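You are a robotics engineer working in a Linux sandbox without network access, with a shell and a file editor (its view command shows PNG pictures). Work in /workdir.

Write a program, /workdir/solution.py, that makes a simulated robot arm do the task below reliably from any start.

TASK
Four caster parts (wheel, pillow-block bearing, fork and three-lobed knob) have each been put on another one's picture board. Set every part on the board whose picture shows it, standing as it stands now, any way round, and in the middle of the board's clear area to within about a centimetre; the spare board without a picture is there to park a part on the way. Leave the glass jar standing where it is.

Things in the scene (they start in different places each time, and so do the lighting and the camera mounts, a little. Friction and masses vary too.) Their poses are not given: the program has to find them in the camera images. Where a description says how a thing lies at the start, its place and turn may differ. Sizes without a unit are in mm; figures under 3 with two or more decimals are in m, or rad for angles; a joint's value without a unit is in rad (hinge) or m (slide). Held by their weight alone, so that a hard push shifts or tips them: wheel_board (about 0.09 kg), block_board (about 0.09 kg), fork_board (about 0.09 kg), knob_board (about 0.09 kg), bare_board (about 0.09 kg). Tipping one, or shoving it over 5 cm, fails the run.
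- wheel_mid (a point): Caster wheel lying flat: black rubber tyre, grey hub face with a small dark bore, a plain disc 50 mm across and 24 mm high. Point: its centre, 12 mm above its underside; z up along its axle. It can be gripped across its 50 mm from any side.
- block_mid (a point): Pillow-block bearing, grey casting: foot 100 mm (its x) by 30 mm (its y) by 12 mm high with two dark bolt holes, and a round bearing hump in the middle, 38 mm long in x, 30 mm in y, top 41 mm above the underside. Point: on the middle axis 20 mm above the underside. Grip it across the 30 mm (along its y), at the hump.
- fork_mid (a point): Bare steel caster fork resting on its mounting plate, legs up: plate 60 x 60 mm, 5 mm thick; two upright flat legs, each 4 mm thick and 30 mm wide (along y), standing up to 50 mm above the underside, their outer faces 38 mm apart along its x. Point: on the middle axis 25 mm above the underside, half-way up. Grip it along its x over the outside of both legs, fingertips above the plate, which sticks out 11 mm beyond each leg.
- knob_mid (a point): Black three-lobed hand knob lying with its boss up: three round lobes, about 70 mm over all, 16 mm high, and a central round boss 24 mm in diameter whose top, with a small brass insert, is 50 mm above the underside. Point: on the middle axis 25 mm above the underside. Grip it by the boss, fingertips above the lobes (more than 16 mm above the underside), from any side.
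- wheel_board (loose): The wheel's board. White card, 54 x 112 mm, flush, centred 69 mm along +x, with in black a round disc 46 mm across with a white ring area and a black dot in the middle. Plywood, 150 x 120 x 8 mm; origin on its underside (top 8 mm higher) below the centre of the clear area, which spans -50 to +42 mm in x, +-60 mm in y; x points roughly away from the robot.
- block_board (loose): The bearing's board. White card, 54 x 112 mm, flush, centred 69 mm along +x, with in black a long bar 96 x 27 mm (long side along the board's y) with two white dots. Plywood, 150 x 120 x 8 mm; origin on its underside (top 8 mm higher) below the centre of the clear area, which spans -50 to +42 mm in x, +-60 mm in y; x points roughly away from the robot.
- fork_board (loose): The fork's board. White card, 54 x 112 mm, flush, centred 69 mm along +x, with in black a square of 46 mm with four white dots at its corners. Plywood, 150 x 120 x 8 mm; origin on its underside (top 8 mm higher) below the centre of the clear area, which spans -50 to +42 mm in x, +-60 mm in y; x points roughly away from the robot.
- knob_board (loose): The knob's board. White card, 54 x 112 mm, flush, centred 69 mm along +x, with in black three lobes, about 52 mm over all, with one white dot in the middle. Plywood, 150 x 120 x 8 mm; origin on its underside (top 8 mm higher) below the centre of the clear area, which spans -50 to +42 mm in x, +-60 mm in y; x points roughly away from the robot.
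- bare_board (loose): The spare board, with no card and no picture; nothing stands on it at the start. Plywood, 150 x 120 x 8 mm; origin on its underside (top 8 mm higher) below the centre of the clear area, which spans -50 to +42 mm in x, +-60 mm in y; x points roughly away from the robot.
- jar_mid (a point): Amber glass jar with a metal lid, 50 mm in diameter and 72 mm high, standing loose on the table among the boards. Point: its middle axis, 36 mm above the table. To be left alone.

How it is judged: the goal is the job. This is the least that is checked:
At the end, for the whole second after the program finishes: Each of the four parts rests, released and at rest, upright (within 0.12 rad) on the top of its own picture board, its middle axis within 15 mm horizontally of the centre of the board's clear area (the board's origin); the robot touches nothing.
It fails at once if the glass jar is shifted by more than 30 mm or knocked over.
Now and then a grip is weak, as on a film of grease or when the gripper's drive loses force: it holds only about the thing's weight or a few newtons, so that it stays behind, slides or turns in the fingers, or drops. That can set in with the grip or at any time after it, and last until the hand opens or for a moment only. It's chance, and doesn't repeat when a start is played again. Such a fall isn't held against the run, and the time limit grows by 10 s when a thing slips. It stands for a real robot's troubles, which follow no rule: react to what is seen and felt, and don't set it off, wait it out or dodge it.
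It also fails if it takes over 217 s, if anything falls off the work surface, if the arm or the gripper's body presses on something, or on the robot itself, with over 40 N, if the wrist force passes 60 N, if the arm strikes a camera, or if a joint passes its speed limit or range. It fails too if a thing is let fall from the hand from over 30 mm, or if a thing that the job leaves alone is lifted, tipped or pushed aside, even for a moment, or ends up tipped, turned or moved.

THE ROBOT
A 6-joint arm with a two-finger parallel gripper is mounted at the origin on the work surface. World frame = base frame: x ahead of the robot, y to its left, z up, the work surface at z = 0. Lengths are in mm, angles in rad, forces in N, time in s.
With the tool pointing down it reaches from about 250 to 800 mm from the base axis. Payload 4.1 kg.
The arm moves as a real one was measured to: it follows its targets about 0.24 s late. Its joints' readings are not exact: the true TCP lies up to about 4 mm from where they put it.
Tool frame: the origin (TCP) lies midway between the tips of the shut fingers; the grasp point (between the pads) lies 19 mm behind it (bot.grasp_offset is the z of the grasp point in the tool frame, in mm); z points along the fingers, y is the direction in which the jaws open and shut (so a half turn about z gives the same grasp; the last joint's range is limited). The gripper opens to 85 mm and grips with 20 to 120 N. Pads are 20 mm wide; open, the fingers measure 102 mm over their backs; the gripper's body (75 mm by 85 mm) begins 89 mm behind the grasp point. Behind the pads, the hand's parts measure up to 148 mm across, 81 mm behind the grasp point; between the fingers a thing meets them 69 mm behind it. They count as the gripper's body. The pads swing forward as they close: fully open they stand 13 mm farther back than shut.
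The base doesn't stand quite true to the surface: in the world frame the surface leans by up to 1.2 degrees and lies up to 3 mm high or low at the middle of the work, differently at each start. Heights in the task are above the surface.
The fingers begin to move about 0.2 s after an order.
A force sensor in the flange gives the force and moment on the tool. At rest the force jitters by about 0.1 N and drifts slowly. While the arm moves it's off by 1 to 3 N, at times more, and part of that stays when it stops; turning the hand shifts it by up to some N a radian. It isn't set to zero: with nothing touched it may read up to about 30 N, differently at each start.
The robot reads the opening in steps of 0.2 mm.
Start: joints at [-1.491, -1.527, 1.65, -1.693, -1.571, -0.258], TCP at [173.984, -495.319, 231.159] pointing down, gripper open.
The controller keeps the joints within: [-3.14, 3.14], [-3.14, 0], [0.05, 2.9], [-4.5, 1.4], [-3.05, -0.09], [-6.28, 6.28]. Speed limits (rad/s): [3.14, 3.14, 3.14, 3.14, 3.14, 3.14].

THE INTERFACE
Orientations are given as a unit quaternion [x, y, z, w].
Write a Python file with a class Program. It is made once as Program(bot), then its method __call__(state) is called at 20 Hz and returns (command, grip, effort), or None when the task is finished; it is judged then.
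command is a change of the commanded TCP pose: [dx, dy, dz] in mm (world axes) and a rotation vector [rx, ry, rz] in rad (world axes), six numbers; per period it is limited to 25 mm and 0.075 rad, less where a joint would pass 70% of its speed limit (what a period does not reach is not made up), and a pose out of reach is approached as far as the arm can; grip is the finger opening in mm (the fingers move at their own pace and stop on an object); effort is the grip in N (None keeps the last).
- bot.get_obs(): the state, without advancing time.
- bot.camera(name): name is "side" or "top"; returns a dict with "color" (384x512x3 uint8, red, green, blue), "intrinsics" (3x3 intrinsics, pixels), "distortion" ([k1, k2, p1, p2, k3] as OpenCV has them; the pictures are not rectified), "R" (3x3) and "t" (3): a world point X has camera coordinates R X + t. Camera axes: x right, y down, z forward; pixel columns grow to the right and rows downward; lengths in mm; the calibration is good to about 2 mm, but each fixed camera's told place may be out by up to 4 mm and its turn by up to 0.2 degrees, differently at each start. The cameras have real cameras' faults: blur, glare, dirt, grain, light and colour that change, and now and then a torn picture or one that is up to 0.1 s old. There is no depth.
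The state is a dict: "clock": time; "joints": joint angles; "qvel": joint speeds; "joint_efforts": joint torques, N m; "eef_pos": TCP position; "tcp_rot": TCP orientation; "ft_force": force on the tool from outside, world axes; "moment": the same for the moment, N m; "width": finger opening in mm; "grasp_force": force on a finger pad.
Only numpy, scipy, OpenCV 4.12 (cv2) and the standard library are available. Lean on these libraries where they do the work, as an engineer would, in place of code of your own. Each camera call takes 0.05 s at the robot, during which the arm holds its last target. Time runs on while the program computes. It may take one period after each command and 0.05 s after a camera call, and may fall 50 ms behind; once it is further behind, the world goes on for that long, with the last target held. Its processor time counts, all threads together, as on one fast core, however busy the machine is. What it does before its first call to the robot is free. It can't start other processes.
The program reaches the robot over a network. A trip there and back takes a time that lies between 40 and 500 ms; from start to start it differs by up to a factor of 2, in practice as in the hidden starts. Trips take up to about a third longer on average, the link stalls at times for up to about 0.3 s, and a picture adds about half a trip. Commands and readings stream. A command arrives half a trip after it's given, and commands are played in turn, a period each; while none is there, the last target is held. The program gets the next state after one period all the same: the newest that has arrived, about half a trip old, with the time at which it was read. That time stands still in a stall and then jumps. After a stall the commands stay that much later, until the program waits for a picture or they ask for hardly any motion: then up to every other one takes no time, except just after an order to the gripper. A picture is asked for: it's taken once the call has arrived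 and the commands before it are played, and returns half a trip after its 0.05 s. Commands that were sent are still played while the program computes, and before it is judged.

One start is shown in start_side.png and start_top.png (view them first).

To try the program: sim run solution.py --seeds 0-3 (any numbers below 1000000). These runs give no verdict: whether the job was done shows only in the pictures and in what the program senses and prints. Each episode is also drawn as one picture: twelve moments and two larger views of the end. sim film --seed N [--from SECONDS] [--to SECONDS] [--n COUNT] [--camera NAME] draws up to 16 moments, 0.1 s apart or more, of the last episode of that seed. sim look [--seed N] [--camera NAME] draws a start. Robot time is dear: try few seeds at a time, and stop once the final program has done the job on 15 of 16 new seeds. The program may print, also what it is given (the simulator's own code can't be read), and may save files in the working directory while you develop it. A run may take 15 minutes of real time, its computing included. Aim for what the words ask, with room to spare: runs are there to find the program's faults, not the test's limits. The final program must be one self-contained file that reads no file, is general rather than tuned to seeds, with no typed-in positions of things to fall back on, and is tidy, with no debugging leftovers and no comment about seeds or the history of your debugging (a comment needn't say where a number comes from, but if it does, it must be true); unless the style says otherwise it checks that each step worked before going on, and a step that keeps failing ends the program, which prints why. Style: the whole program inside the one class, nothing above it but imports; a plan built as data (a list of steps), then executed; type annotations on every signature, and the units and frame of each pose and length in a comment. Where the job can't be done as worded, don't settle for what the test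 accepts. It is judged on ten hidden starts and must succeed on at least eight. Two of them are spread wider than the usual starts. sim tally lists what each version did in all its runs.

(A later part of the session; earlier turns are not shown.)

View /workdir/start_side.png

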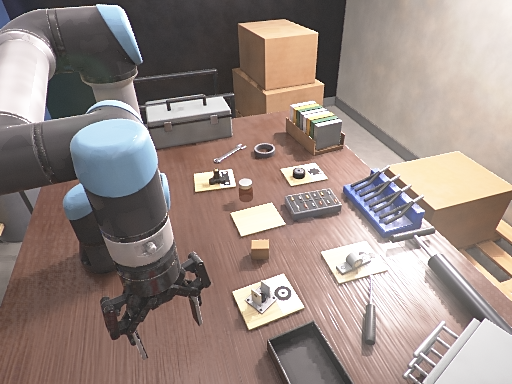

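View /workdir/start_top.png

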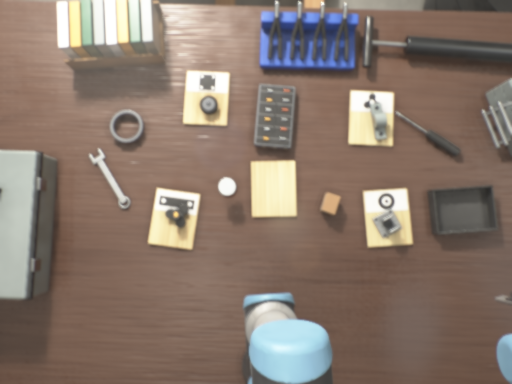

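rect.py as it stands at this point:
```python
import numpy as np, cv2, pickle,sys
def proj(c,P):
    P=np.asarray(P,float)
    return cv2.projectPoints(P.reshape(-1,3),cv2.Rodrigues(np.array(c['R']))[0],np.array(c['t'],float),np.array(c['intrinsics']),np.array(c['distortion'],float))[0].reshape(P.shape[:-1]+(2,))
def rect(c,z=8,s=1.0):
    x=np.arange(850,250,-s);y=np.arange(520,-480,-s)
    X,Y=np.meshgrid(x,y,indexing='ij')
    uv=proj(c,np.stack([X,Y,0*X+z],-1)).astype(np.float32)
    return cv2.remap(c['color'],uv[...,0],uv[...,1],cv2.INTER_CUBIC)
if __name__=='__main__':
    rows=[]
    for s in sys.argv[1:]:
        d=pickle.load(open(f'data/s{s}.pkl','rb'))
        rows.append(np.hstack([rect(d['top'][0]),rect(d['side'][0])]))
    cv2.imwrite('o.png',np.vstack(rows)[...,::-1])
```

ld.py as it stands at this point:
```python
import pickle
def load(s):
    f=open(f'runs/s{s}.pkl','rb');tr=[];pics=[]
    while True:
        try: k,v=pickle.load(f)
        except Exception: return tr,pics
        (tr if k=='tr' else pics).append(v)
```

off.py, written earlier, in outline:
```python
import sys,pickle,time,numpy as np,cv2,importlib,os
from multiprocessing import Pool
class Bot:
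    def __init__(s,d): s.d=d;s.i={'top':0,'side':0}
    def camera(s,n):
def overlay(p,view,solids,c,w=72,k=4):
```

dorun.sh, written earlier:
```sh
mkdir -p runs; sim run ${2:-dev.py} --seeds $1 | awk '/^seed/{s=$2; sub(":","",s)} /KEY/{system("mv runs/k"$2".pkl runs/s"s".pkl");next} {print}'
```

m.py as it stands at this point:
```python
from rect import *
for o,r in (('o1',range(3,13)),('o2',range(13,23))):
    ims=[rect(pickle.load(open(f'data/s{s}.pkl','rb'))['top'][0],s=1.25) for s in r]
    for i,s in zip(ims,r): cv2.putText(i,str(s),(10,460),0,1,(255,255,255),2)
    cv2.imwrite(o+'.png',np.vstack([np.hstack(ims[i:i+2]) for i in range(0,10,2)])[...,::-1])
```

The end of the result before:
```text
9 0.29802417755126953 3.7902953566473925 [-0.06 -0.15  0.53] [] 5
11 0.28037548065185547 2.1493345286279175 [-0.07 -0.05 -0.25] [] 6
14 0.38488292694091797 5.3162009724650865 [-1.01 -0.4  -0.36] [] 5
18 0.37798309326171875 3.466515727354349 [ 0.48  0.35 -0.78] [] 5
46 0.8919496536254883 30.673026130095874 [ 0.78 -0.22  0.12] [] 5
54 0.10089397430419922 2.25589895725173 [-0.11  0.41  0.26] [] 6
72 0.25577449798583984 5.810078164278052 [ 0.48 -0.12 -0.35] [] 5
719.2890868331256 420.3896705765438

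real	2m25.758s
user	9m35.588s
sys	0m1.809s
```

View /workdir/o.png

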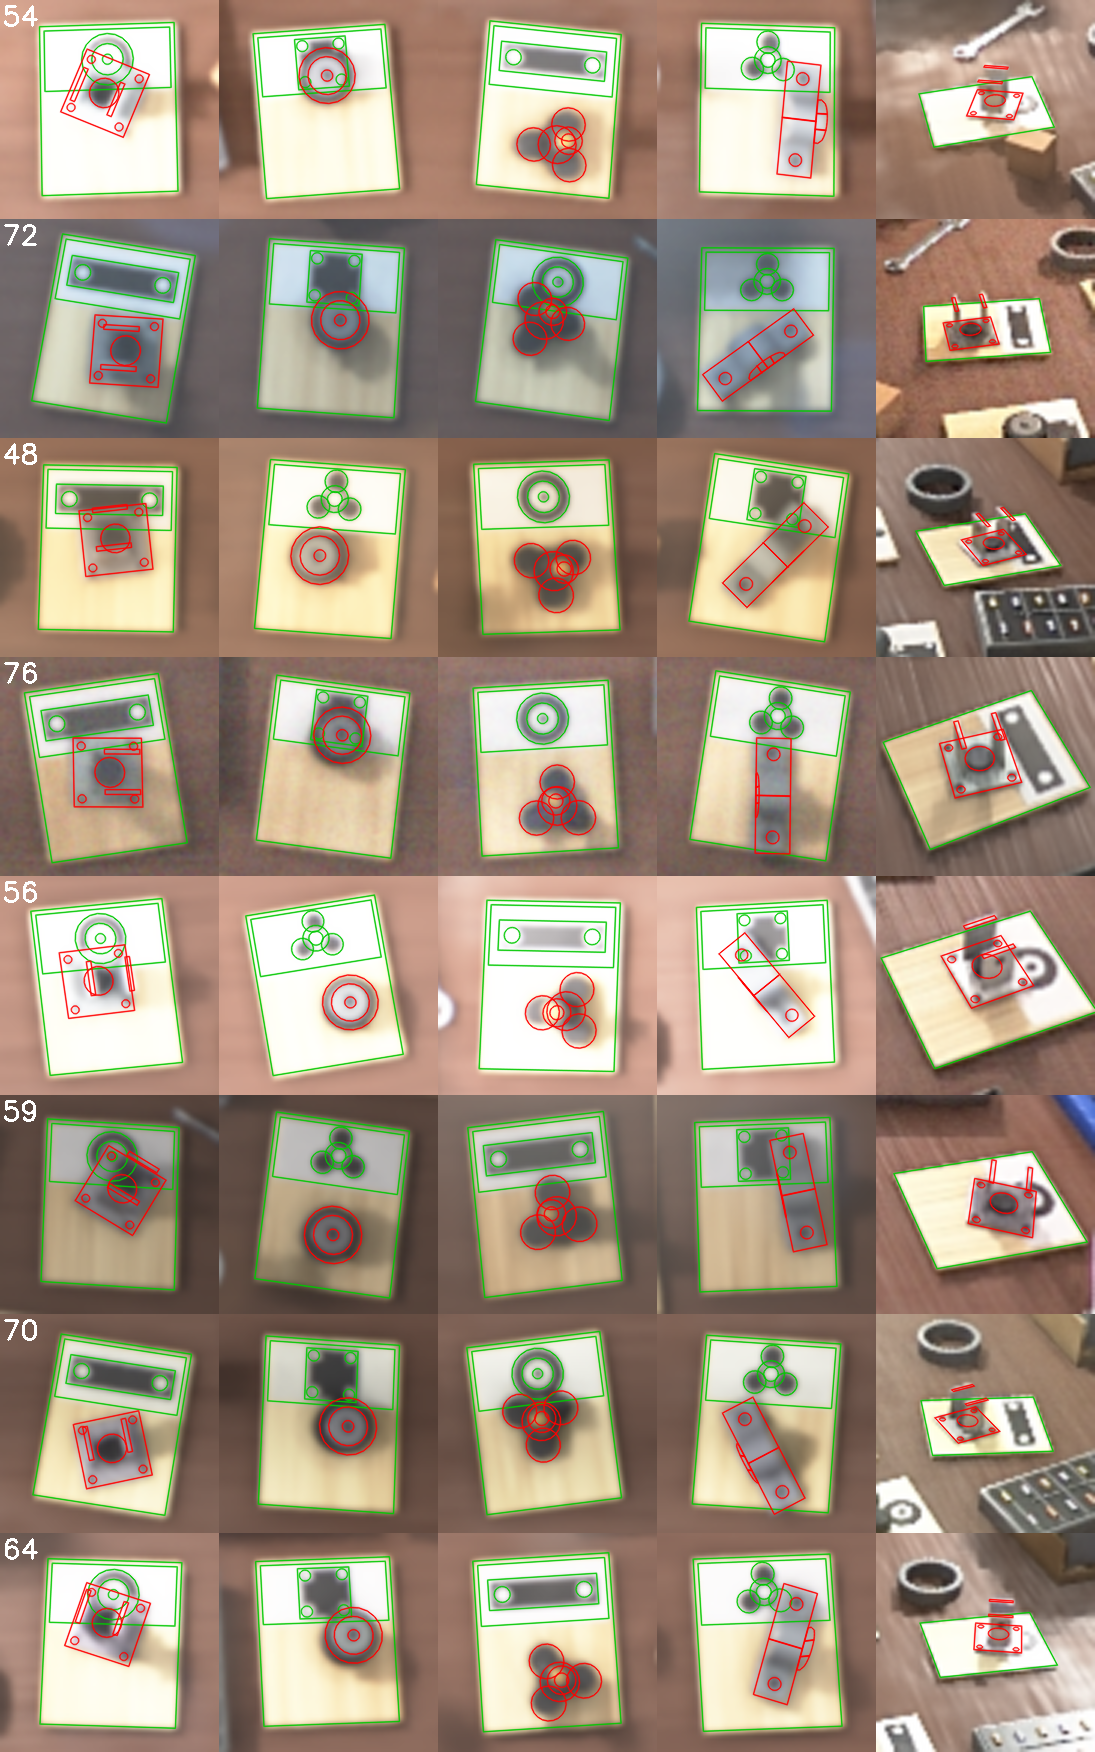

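```bash
cd /workdir; cat > al.py <<'E'
from rect import *
P=pickle.load(open('new.pkl','rb'));T=[]
for s in range(80):
    c=pickle.load(open(f'data/s{s}.pkl','rb'))['top'][0];r=[]
    for k,z in enumerate((13,32,24,20)):
        x,y,a=P[s][k];U,V=np.meshgrid(np.arange(-60,60,1.3),np.arange(-60,60,1.3))
        uv=proj(c,np.stack([x+U*np.cos(a)+V*np.sin(a),y+U*np.sin(a)-V*np.cos(a),0*U+z],-1)).astype(np.float32)
        r.append(cv2.remap(c['color'],uv[...,0],uv[...,1],cv2.INTER_CUBIC))
    r=np.hstack(r);cv2.putText(r,str(s),(0,12),0,.45,(255,0,0),1);T.append(r)
cv2.imwrite('o.png',np.vstack([np.hstack(T[k:k+5]) for k in range(0,80,5)])[...,::-1])
E
python3 al.py; bash dorun.sh 46,54,56,72 | tee o.txt | grep -v -e drawn -e ' cal '
```

View /workdir/o.png

```text
seed 46: ran (107.89 s, 9.59 s of it while the program computed)
  peaks (forces smoothed over 0.04 s; joint_speed as a share of its limit): {'wrist_N': 18.61, 'joint_speed': 0.52}
  printed:
    0.0 margin 0.97
    16.5 probe -4.47
    22.4 grip fork 37.4 20.99 
    31.9 down -2.08 37.4 21.09
    35.8 seek (array([481.8, 284.1,   3. ]), 1.0)
    35.8 placed fork [-2.2 -3.3] bias [ 1.6  1.6 -4.5]
    41.2 grip block 29.58 19.6 
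    51.4 down -1.59 29.58 20.57
    54.4 seek (array([451.2, -12.7,   1.7]), 1.0)
    54.4 placed block [0.3 1. ] bias [ 1.2  1.6 -4.5]
    60.4 grip knob 22.61 20.9 
    69.5 down 0.04 22.61 21.77
    71.9 seek (array([ 348.4, -242.7,   -0. ]), 1.0)
    71.9 placed knob [ 3.3 -1.2] bias [ 0.3  1.6 -4.5]
    78.5 grip wheel 48.11 20.97 
    84.4 down 3.91 48.11 22.03
    87.5 seek (array([ 638.7, -182.9,    0.1]), 1.0)
    87.5 placed wheel [0.6 1.9] bias [ 0.   1.6 -4.5]
    93.9 grip fork 37.06 22.16 
    100.6 down 1.72 37.06 23.21
    105.0 seek (array([683.9, 210.5,   0.8]), 1.0)
    105.0 placed fork [-3.   3.3] bias [ 0.6  1.7 -4.5]
    Done at 106 s: each part was seen in the middle of its own board.
seed 54: ran (128.07 s, 9.87 s of it while the program computed)
  peaks (forces smoothed over 0.04 s; joint_speed as a share of its limit): {'wrist_N': 24.11, 'joint_speed': 0.5}
  printed:
    0.0 margin 0.1
    16.0 probe -2.11
    21.2 grip fork 37.23 21.93 
    28.8 down -0.92 37.23 22.7
    32.7 seek (array([662.3, 211.1,   2.9]), 0.77)
    32.7 placed fork [-1.3 -1.5] bias [ 1.   1.6 -2.1]
    39.1 grip wheel 48.11 20.19 
    47.1 down 2.11 48.11 21.8
    50.9 seek (array([377. , 257.3,   0.2]), 0.97)
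    50.9 placed wheel [-1.8 -2.9] bias [ 1.9  2.1 -2.1]
    57.8 grip fork 37.06 21.19 
    67.0 down 0.0 37.06 22.6
    70.9 seek (array([ 520.6, -102.5,    0.1]), 0.87)
    70.9 placed fork [1.5 1.4] bias [ 1.5  1.8 -2.1]
    76.8 grip knob 22.44 21.02 
    84.5 down 1.01 22.44 21.97
    88.3 seek (array([662.1, 210.4,   1.3]), 1.0)
    88.3 placed knob [-1.5 -2.1] bias [ 1.9  1.9 -2.1]
    94.0 grip block 28.73 20.85 tight
    101.0 down -0.34 28.73 21.83
    103.8 seek (array([ 524.1, -292.6,    1.5]), 0.89)
    103.8 placed block [2.6 5.5] bias [ 0.5  0.1 -2.1]
    110.9 grip knob 22.44 21.0 
    121.1 down 0.23 22.44 21.89
    124.9 seek (array([ 335.3, -314.1,    1.3]), 1.0)
    124.9 placed knob [0.7 1.9] bias [ 0.4  0.1 -2.1]
    Done at 127 s: each part was seen in the middle of its own board.
seed 56: ran (110.46 s, 11.02 s of it while the program computed)
  peaks (forces smoothed over 0.04 s; joint_speed as a share of its limit): {'wrist_N': 25.52, 'joint_speed': 0.51}
  printed:
    0.0 margin 0.47
    16.6 probe 0.34
    21.6 grip fork 37.06 22.13 
    32.2 down 0.13 37.06 23.34
    36.1 seek (array([437.9, -77.4,   0.2]), 0.61)
    36.1 placed fork [ 0.9 -1.1] bias [-0.7  0.4  0.3]
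    42.4 grip wheel 48.11 20.32 
    48.4 down 2.41 48.11 21.84
    51.0 seek (array([ 486.5, -303.2,    0.1]), 1.0)
    51.0 placed wheel [0.2 1.6] bias [-0.8  0.3  0.3]
    57.7 grip knob 22.44 20.54 
    65.3 down 0.67 22.44 21.89
    69.2 seek (array([636.8, -66. ,   1.7]), 1.0)
    69.2 placed knob [-1.1  3.9] bias [-0.5  0.6  0.3]
    76.2 grip block 29.92 19.94 
    84.5 down 1.6 29.92 20.56
    88.6 seek (array([339. , 371.7,   1.4]), 0.54)
    88.6 placed block [-0.8 -1.9] bias [-0.5  1.2  0.3]
    94.6 grip fork 37.4 19.94 
    102.6 down -2.93 37.4 21.26
    106.5 seek (array([625.6, 272.9,   0. ]), 0.36) (array([625.6, 272.9,   0. ]), 0.36) (array([625.6, 272.9,   0. ]), 0.36) (array([ 428.1, -100.9,    1.5]), 0.02)
    106.5 placed fork [-0.8 -2.5] bias [-0.3  1.5  0.3]
    Done at 109 s: each part was seen in the middle of its own board.
seed 72: ran (106.18 s, 9.53 s of it while the program computed)
  peaks (forces smoothed over 0.04 s; joint_speed as a share of its limit): {'wrist_N': 22.12, 'joint_speed': 0.41}
  printed:
    0.0 margin 0.27
    15.3 probe 0.05
    21.5 grip fork 37.06 21.85 
    31.2 down 2.25 37.06 22.53
    33.9 seek (array([ 438.2, -207.6,    0. ]), 1.0)
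    33.9 placed fork [ 0.4 -3.3] bias [-0.2  1.6  0.1]
    40.5 grip block 28.73 21.29 tight
    46.9 down 3.35 28.73 21.83
    50.4 seek (array([443.8, 240.2,   1.4]), 1.0)
    50.4 placed block [-2.9 -1.1] bias [1.2 1.6 0.1]
    56.5 grip knob 22.27 21.16 
    63.9 down -1.08 22.27 22.22
    67.7 seek (array([667.2, 254.6,  -0.1]), 1.0)
    67.7 placed knob [-0.8 -1.3] bias [1.4 1.5 0.1]
    74.4 grip wheel 48.28 19.47 
    80.8 down -1.39 48.11 22.13
    84.5 seek (array([ 647.2, -218.8,   -0.1]), 1.0)
    84.5 placed wheel [ 1.7 -0.3] bias [1.  1.5 0.1]
    90.1 grip fork 37.23 20.65 
    100.1 down -0.28 37.23 21.72
    103.2 seek (array([439.6,  20.3,  -3.2]), 1.0)
    103.2 placed fork [ 0.2 -0.1] bias [1.  1.5 0.1]
    Done at 105 s: each part was seen in the middle of its own board.
4 run
```

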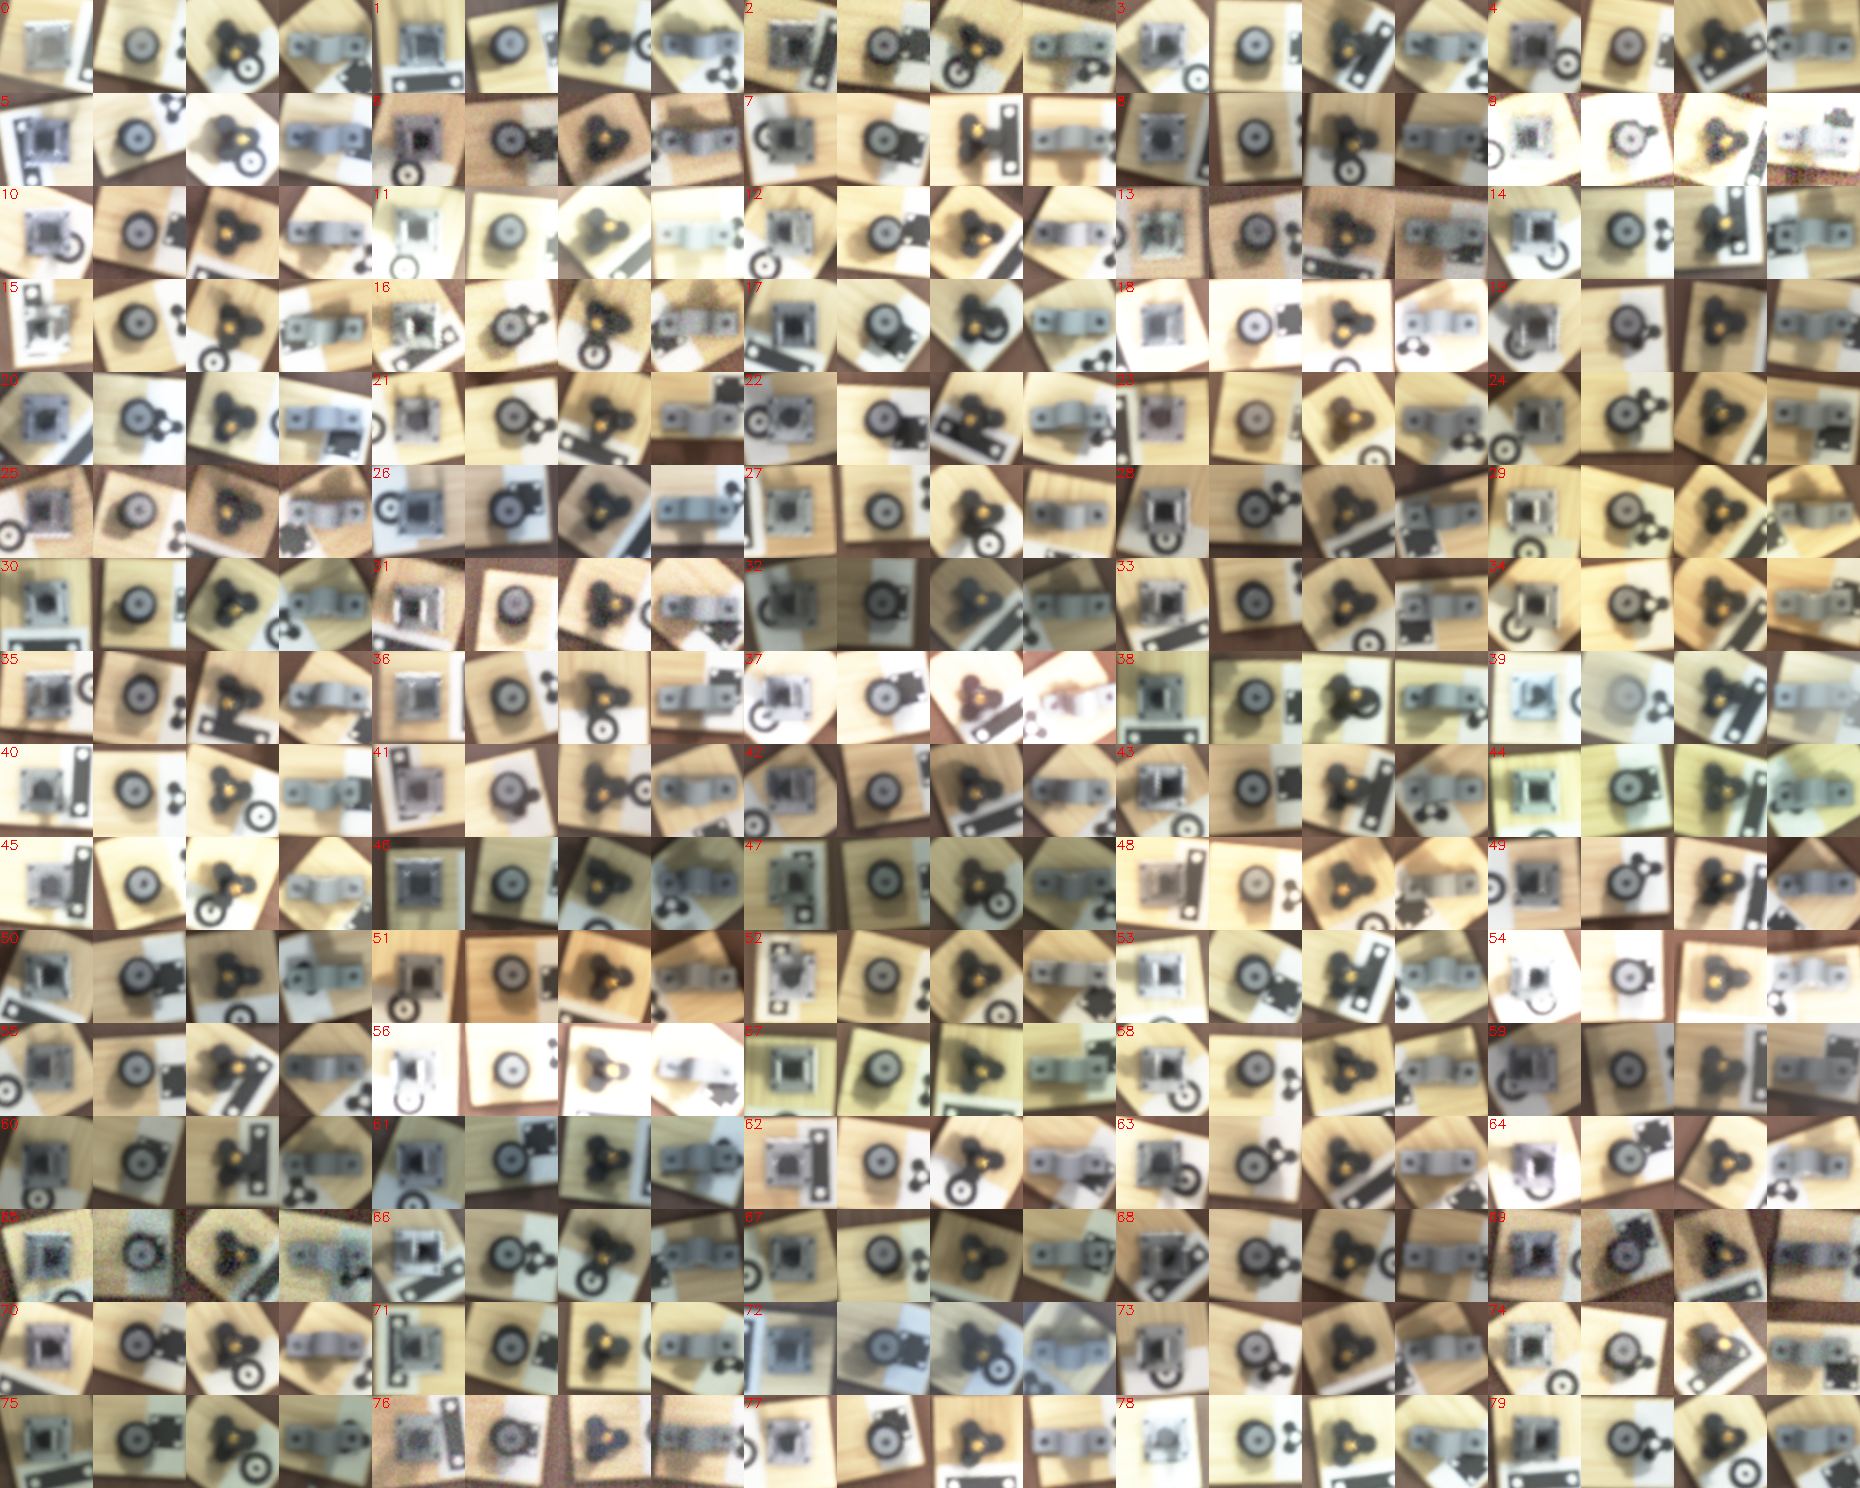

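```bash
cd /workdir; cat > audit.py <<'E'
import sys,cv2,numpy as np
from ld import load
T=[]
for s in sys.argv[1:]:
    tr,pics=load(s);top=[p[2]['color'] for p in pics if p[1]=='top']
    a,b=(cv2.GaussianBlur(np.median(x,0).astype(np.float32),(0,0),.8) for x in(top[:3],top[-3:]))
    g=cv2.medianBlur(np.clip(128*(b+1)/(a+1),0,255).astype(np.uint8),61)/128
    d=np.clip(128+3*(b-a*g),0,255).astype(np.uint8)[30:290,50:470].copy();cv2.putText(d,s,(2,20),0,.7,(255,0,0),2);T.append(d)
    F=np.array([t[0]['ft_force'] for t in tr]);z=np.array([t[3][2] for t in tr]);gf=np.array([t[0]['grasp_force'] for t in tr]);op=np.array([t[1][1] for t in tr])
    worst=(0,0)
    for k in range(12,len(tr)-12):
        if z[k]<95 and op[k]>0 and gf[k-12:k+6].max()==0:
            worst=max(worst,(np.linalg.norm(F[k]-np.median(F[k-12:k-2],0)),tr[k][0]['clock']))
    print(s,'open-hand force step %.1f N at %.1f'%worst)
while len(T)%4:T.append(T[0]*0)
cv2.imwrite('o1.png',np.vstack([np.hstack(T[k:k+4]) for k in range(0,len(T),4)])[...,::-1])
E
python3 audit.py 2 9 54 72 46 56 5 12; cat > one.py <<'E'
import os;os.environ['M']='src'
from off import *
R=[]
for s in sys.argv[1:]:
    p=Program(Bot(pickle.load(open(f'data/s{s}.pkl','rb'))));p.log=lambda *a:0;p.survey();q=p.parts['block'];b=p.board_under(q.pose);print(q.pose)
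    R.append(np.hstack([overlay(p,p.views[v],sol,np.r_[b.pose[:2]+[25,0],8],k=6) for v in('top','side') for sol in([],p.part_solids('block',q))]))
cv2.imwrite('o.png',np.vstack(R)[...,::-1])
E
python3 one.py 37 56
```

View /workdir/o1.png

View /workdir/o.png

```text
2 open-hand force step 1.8 N at 14.7
9 open-hand force step 1.8 N at 115.9
54 open-hand force step 1.7 N at 48.6
72 open-hand force step 2.0 N at 65.0
46 open-hand force step 1.9 N at 85.5
56 open-hand force step 2.1 N at 33.3
5 open-hand force step 1.9 N at 118.7
12 open-hand force step 1.9 N at 126.1
[399.39 342.19   2.47]
[648.56 273.08   0.67]
```

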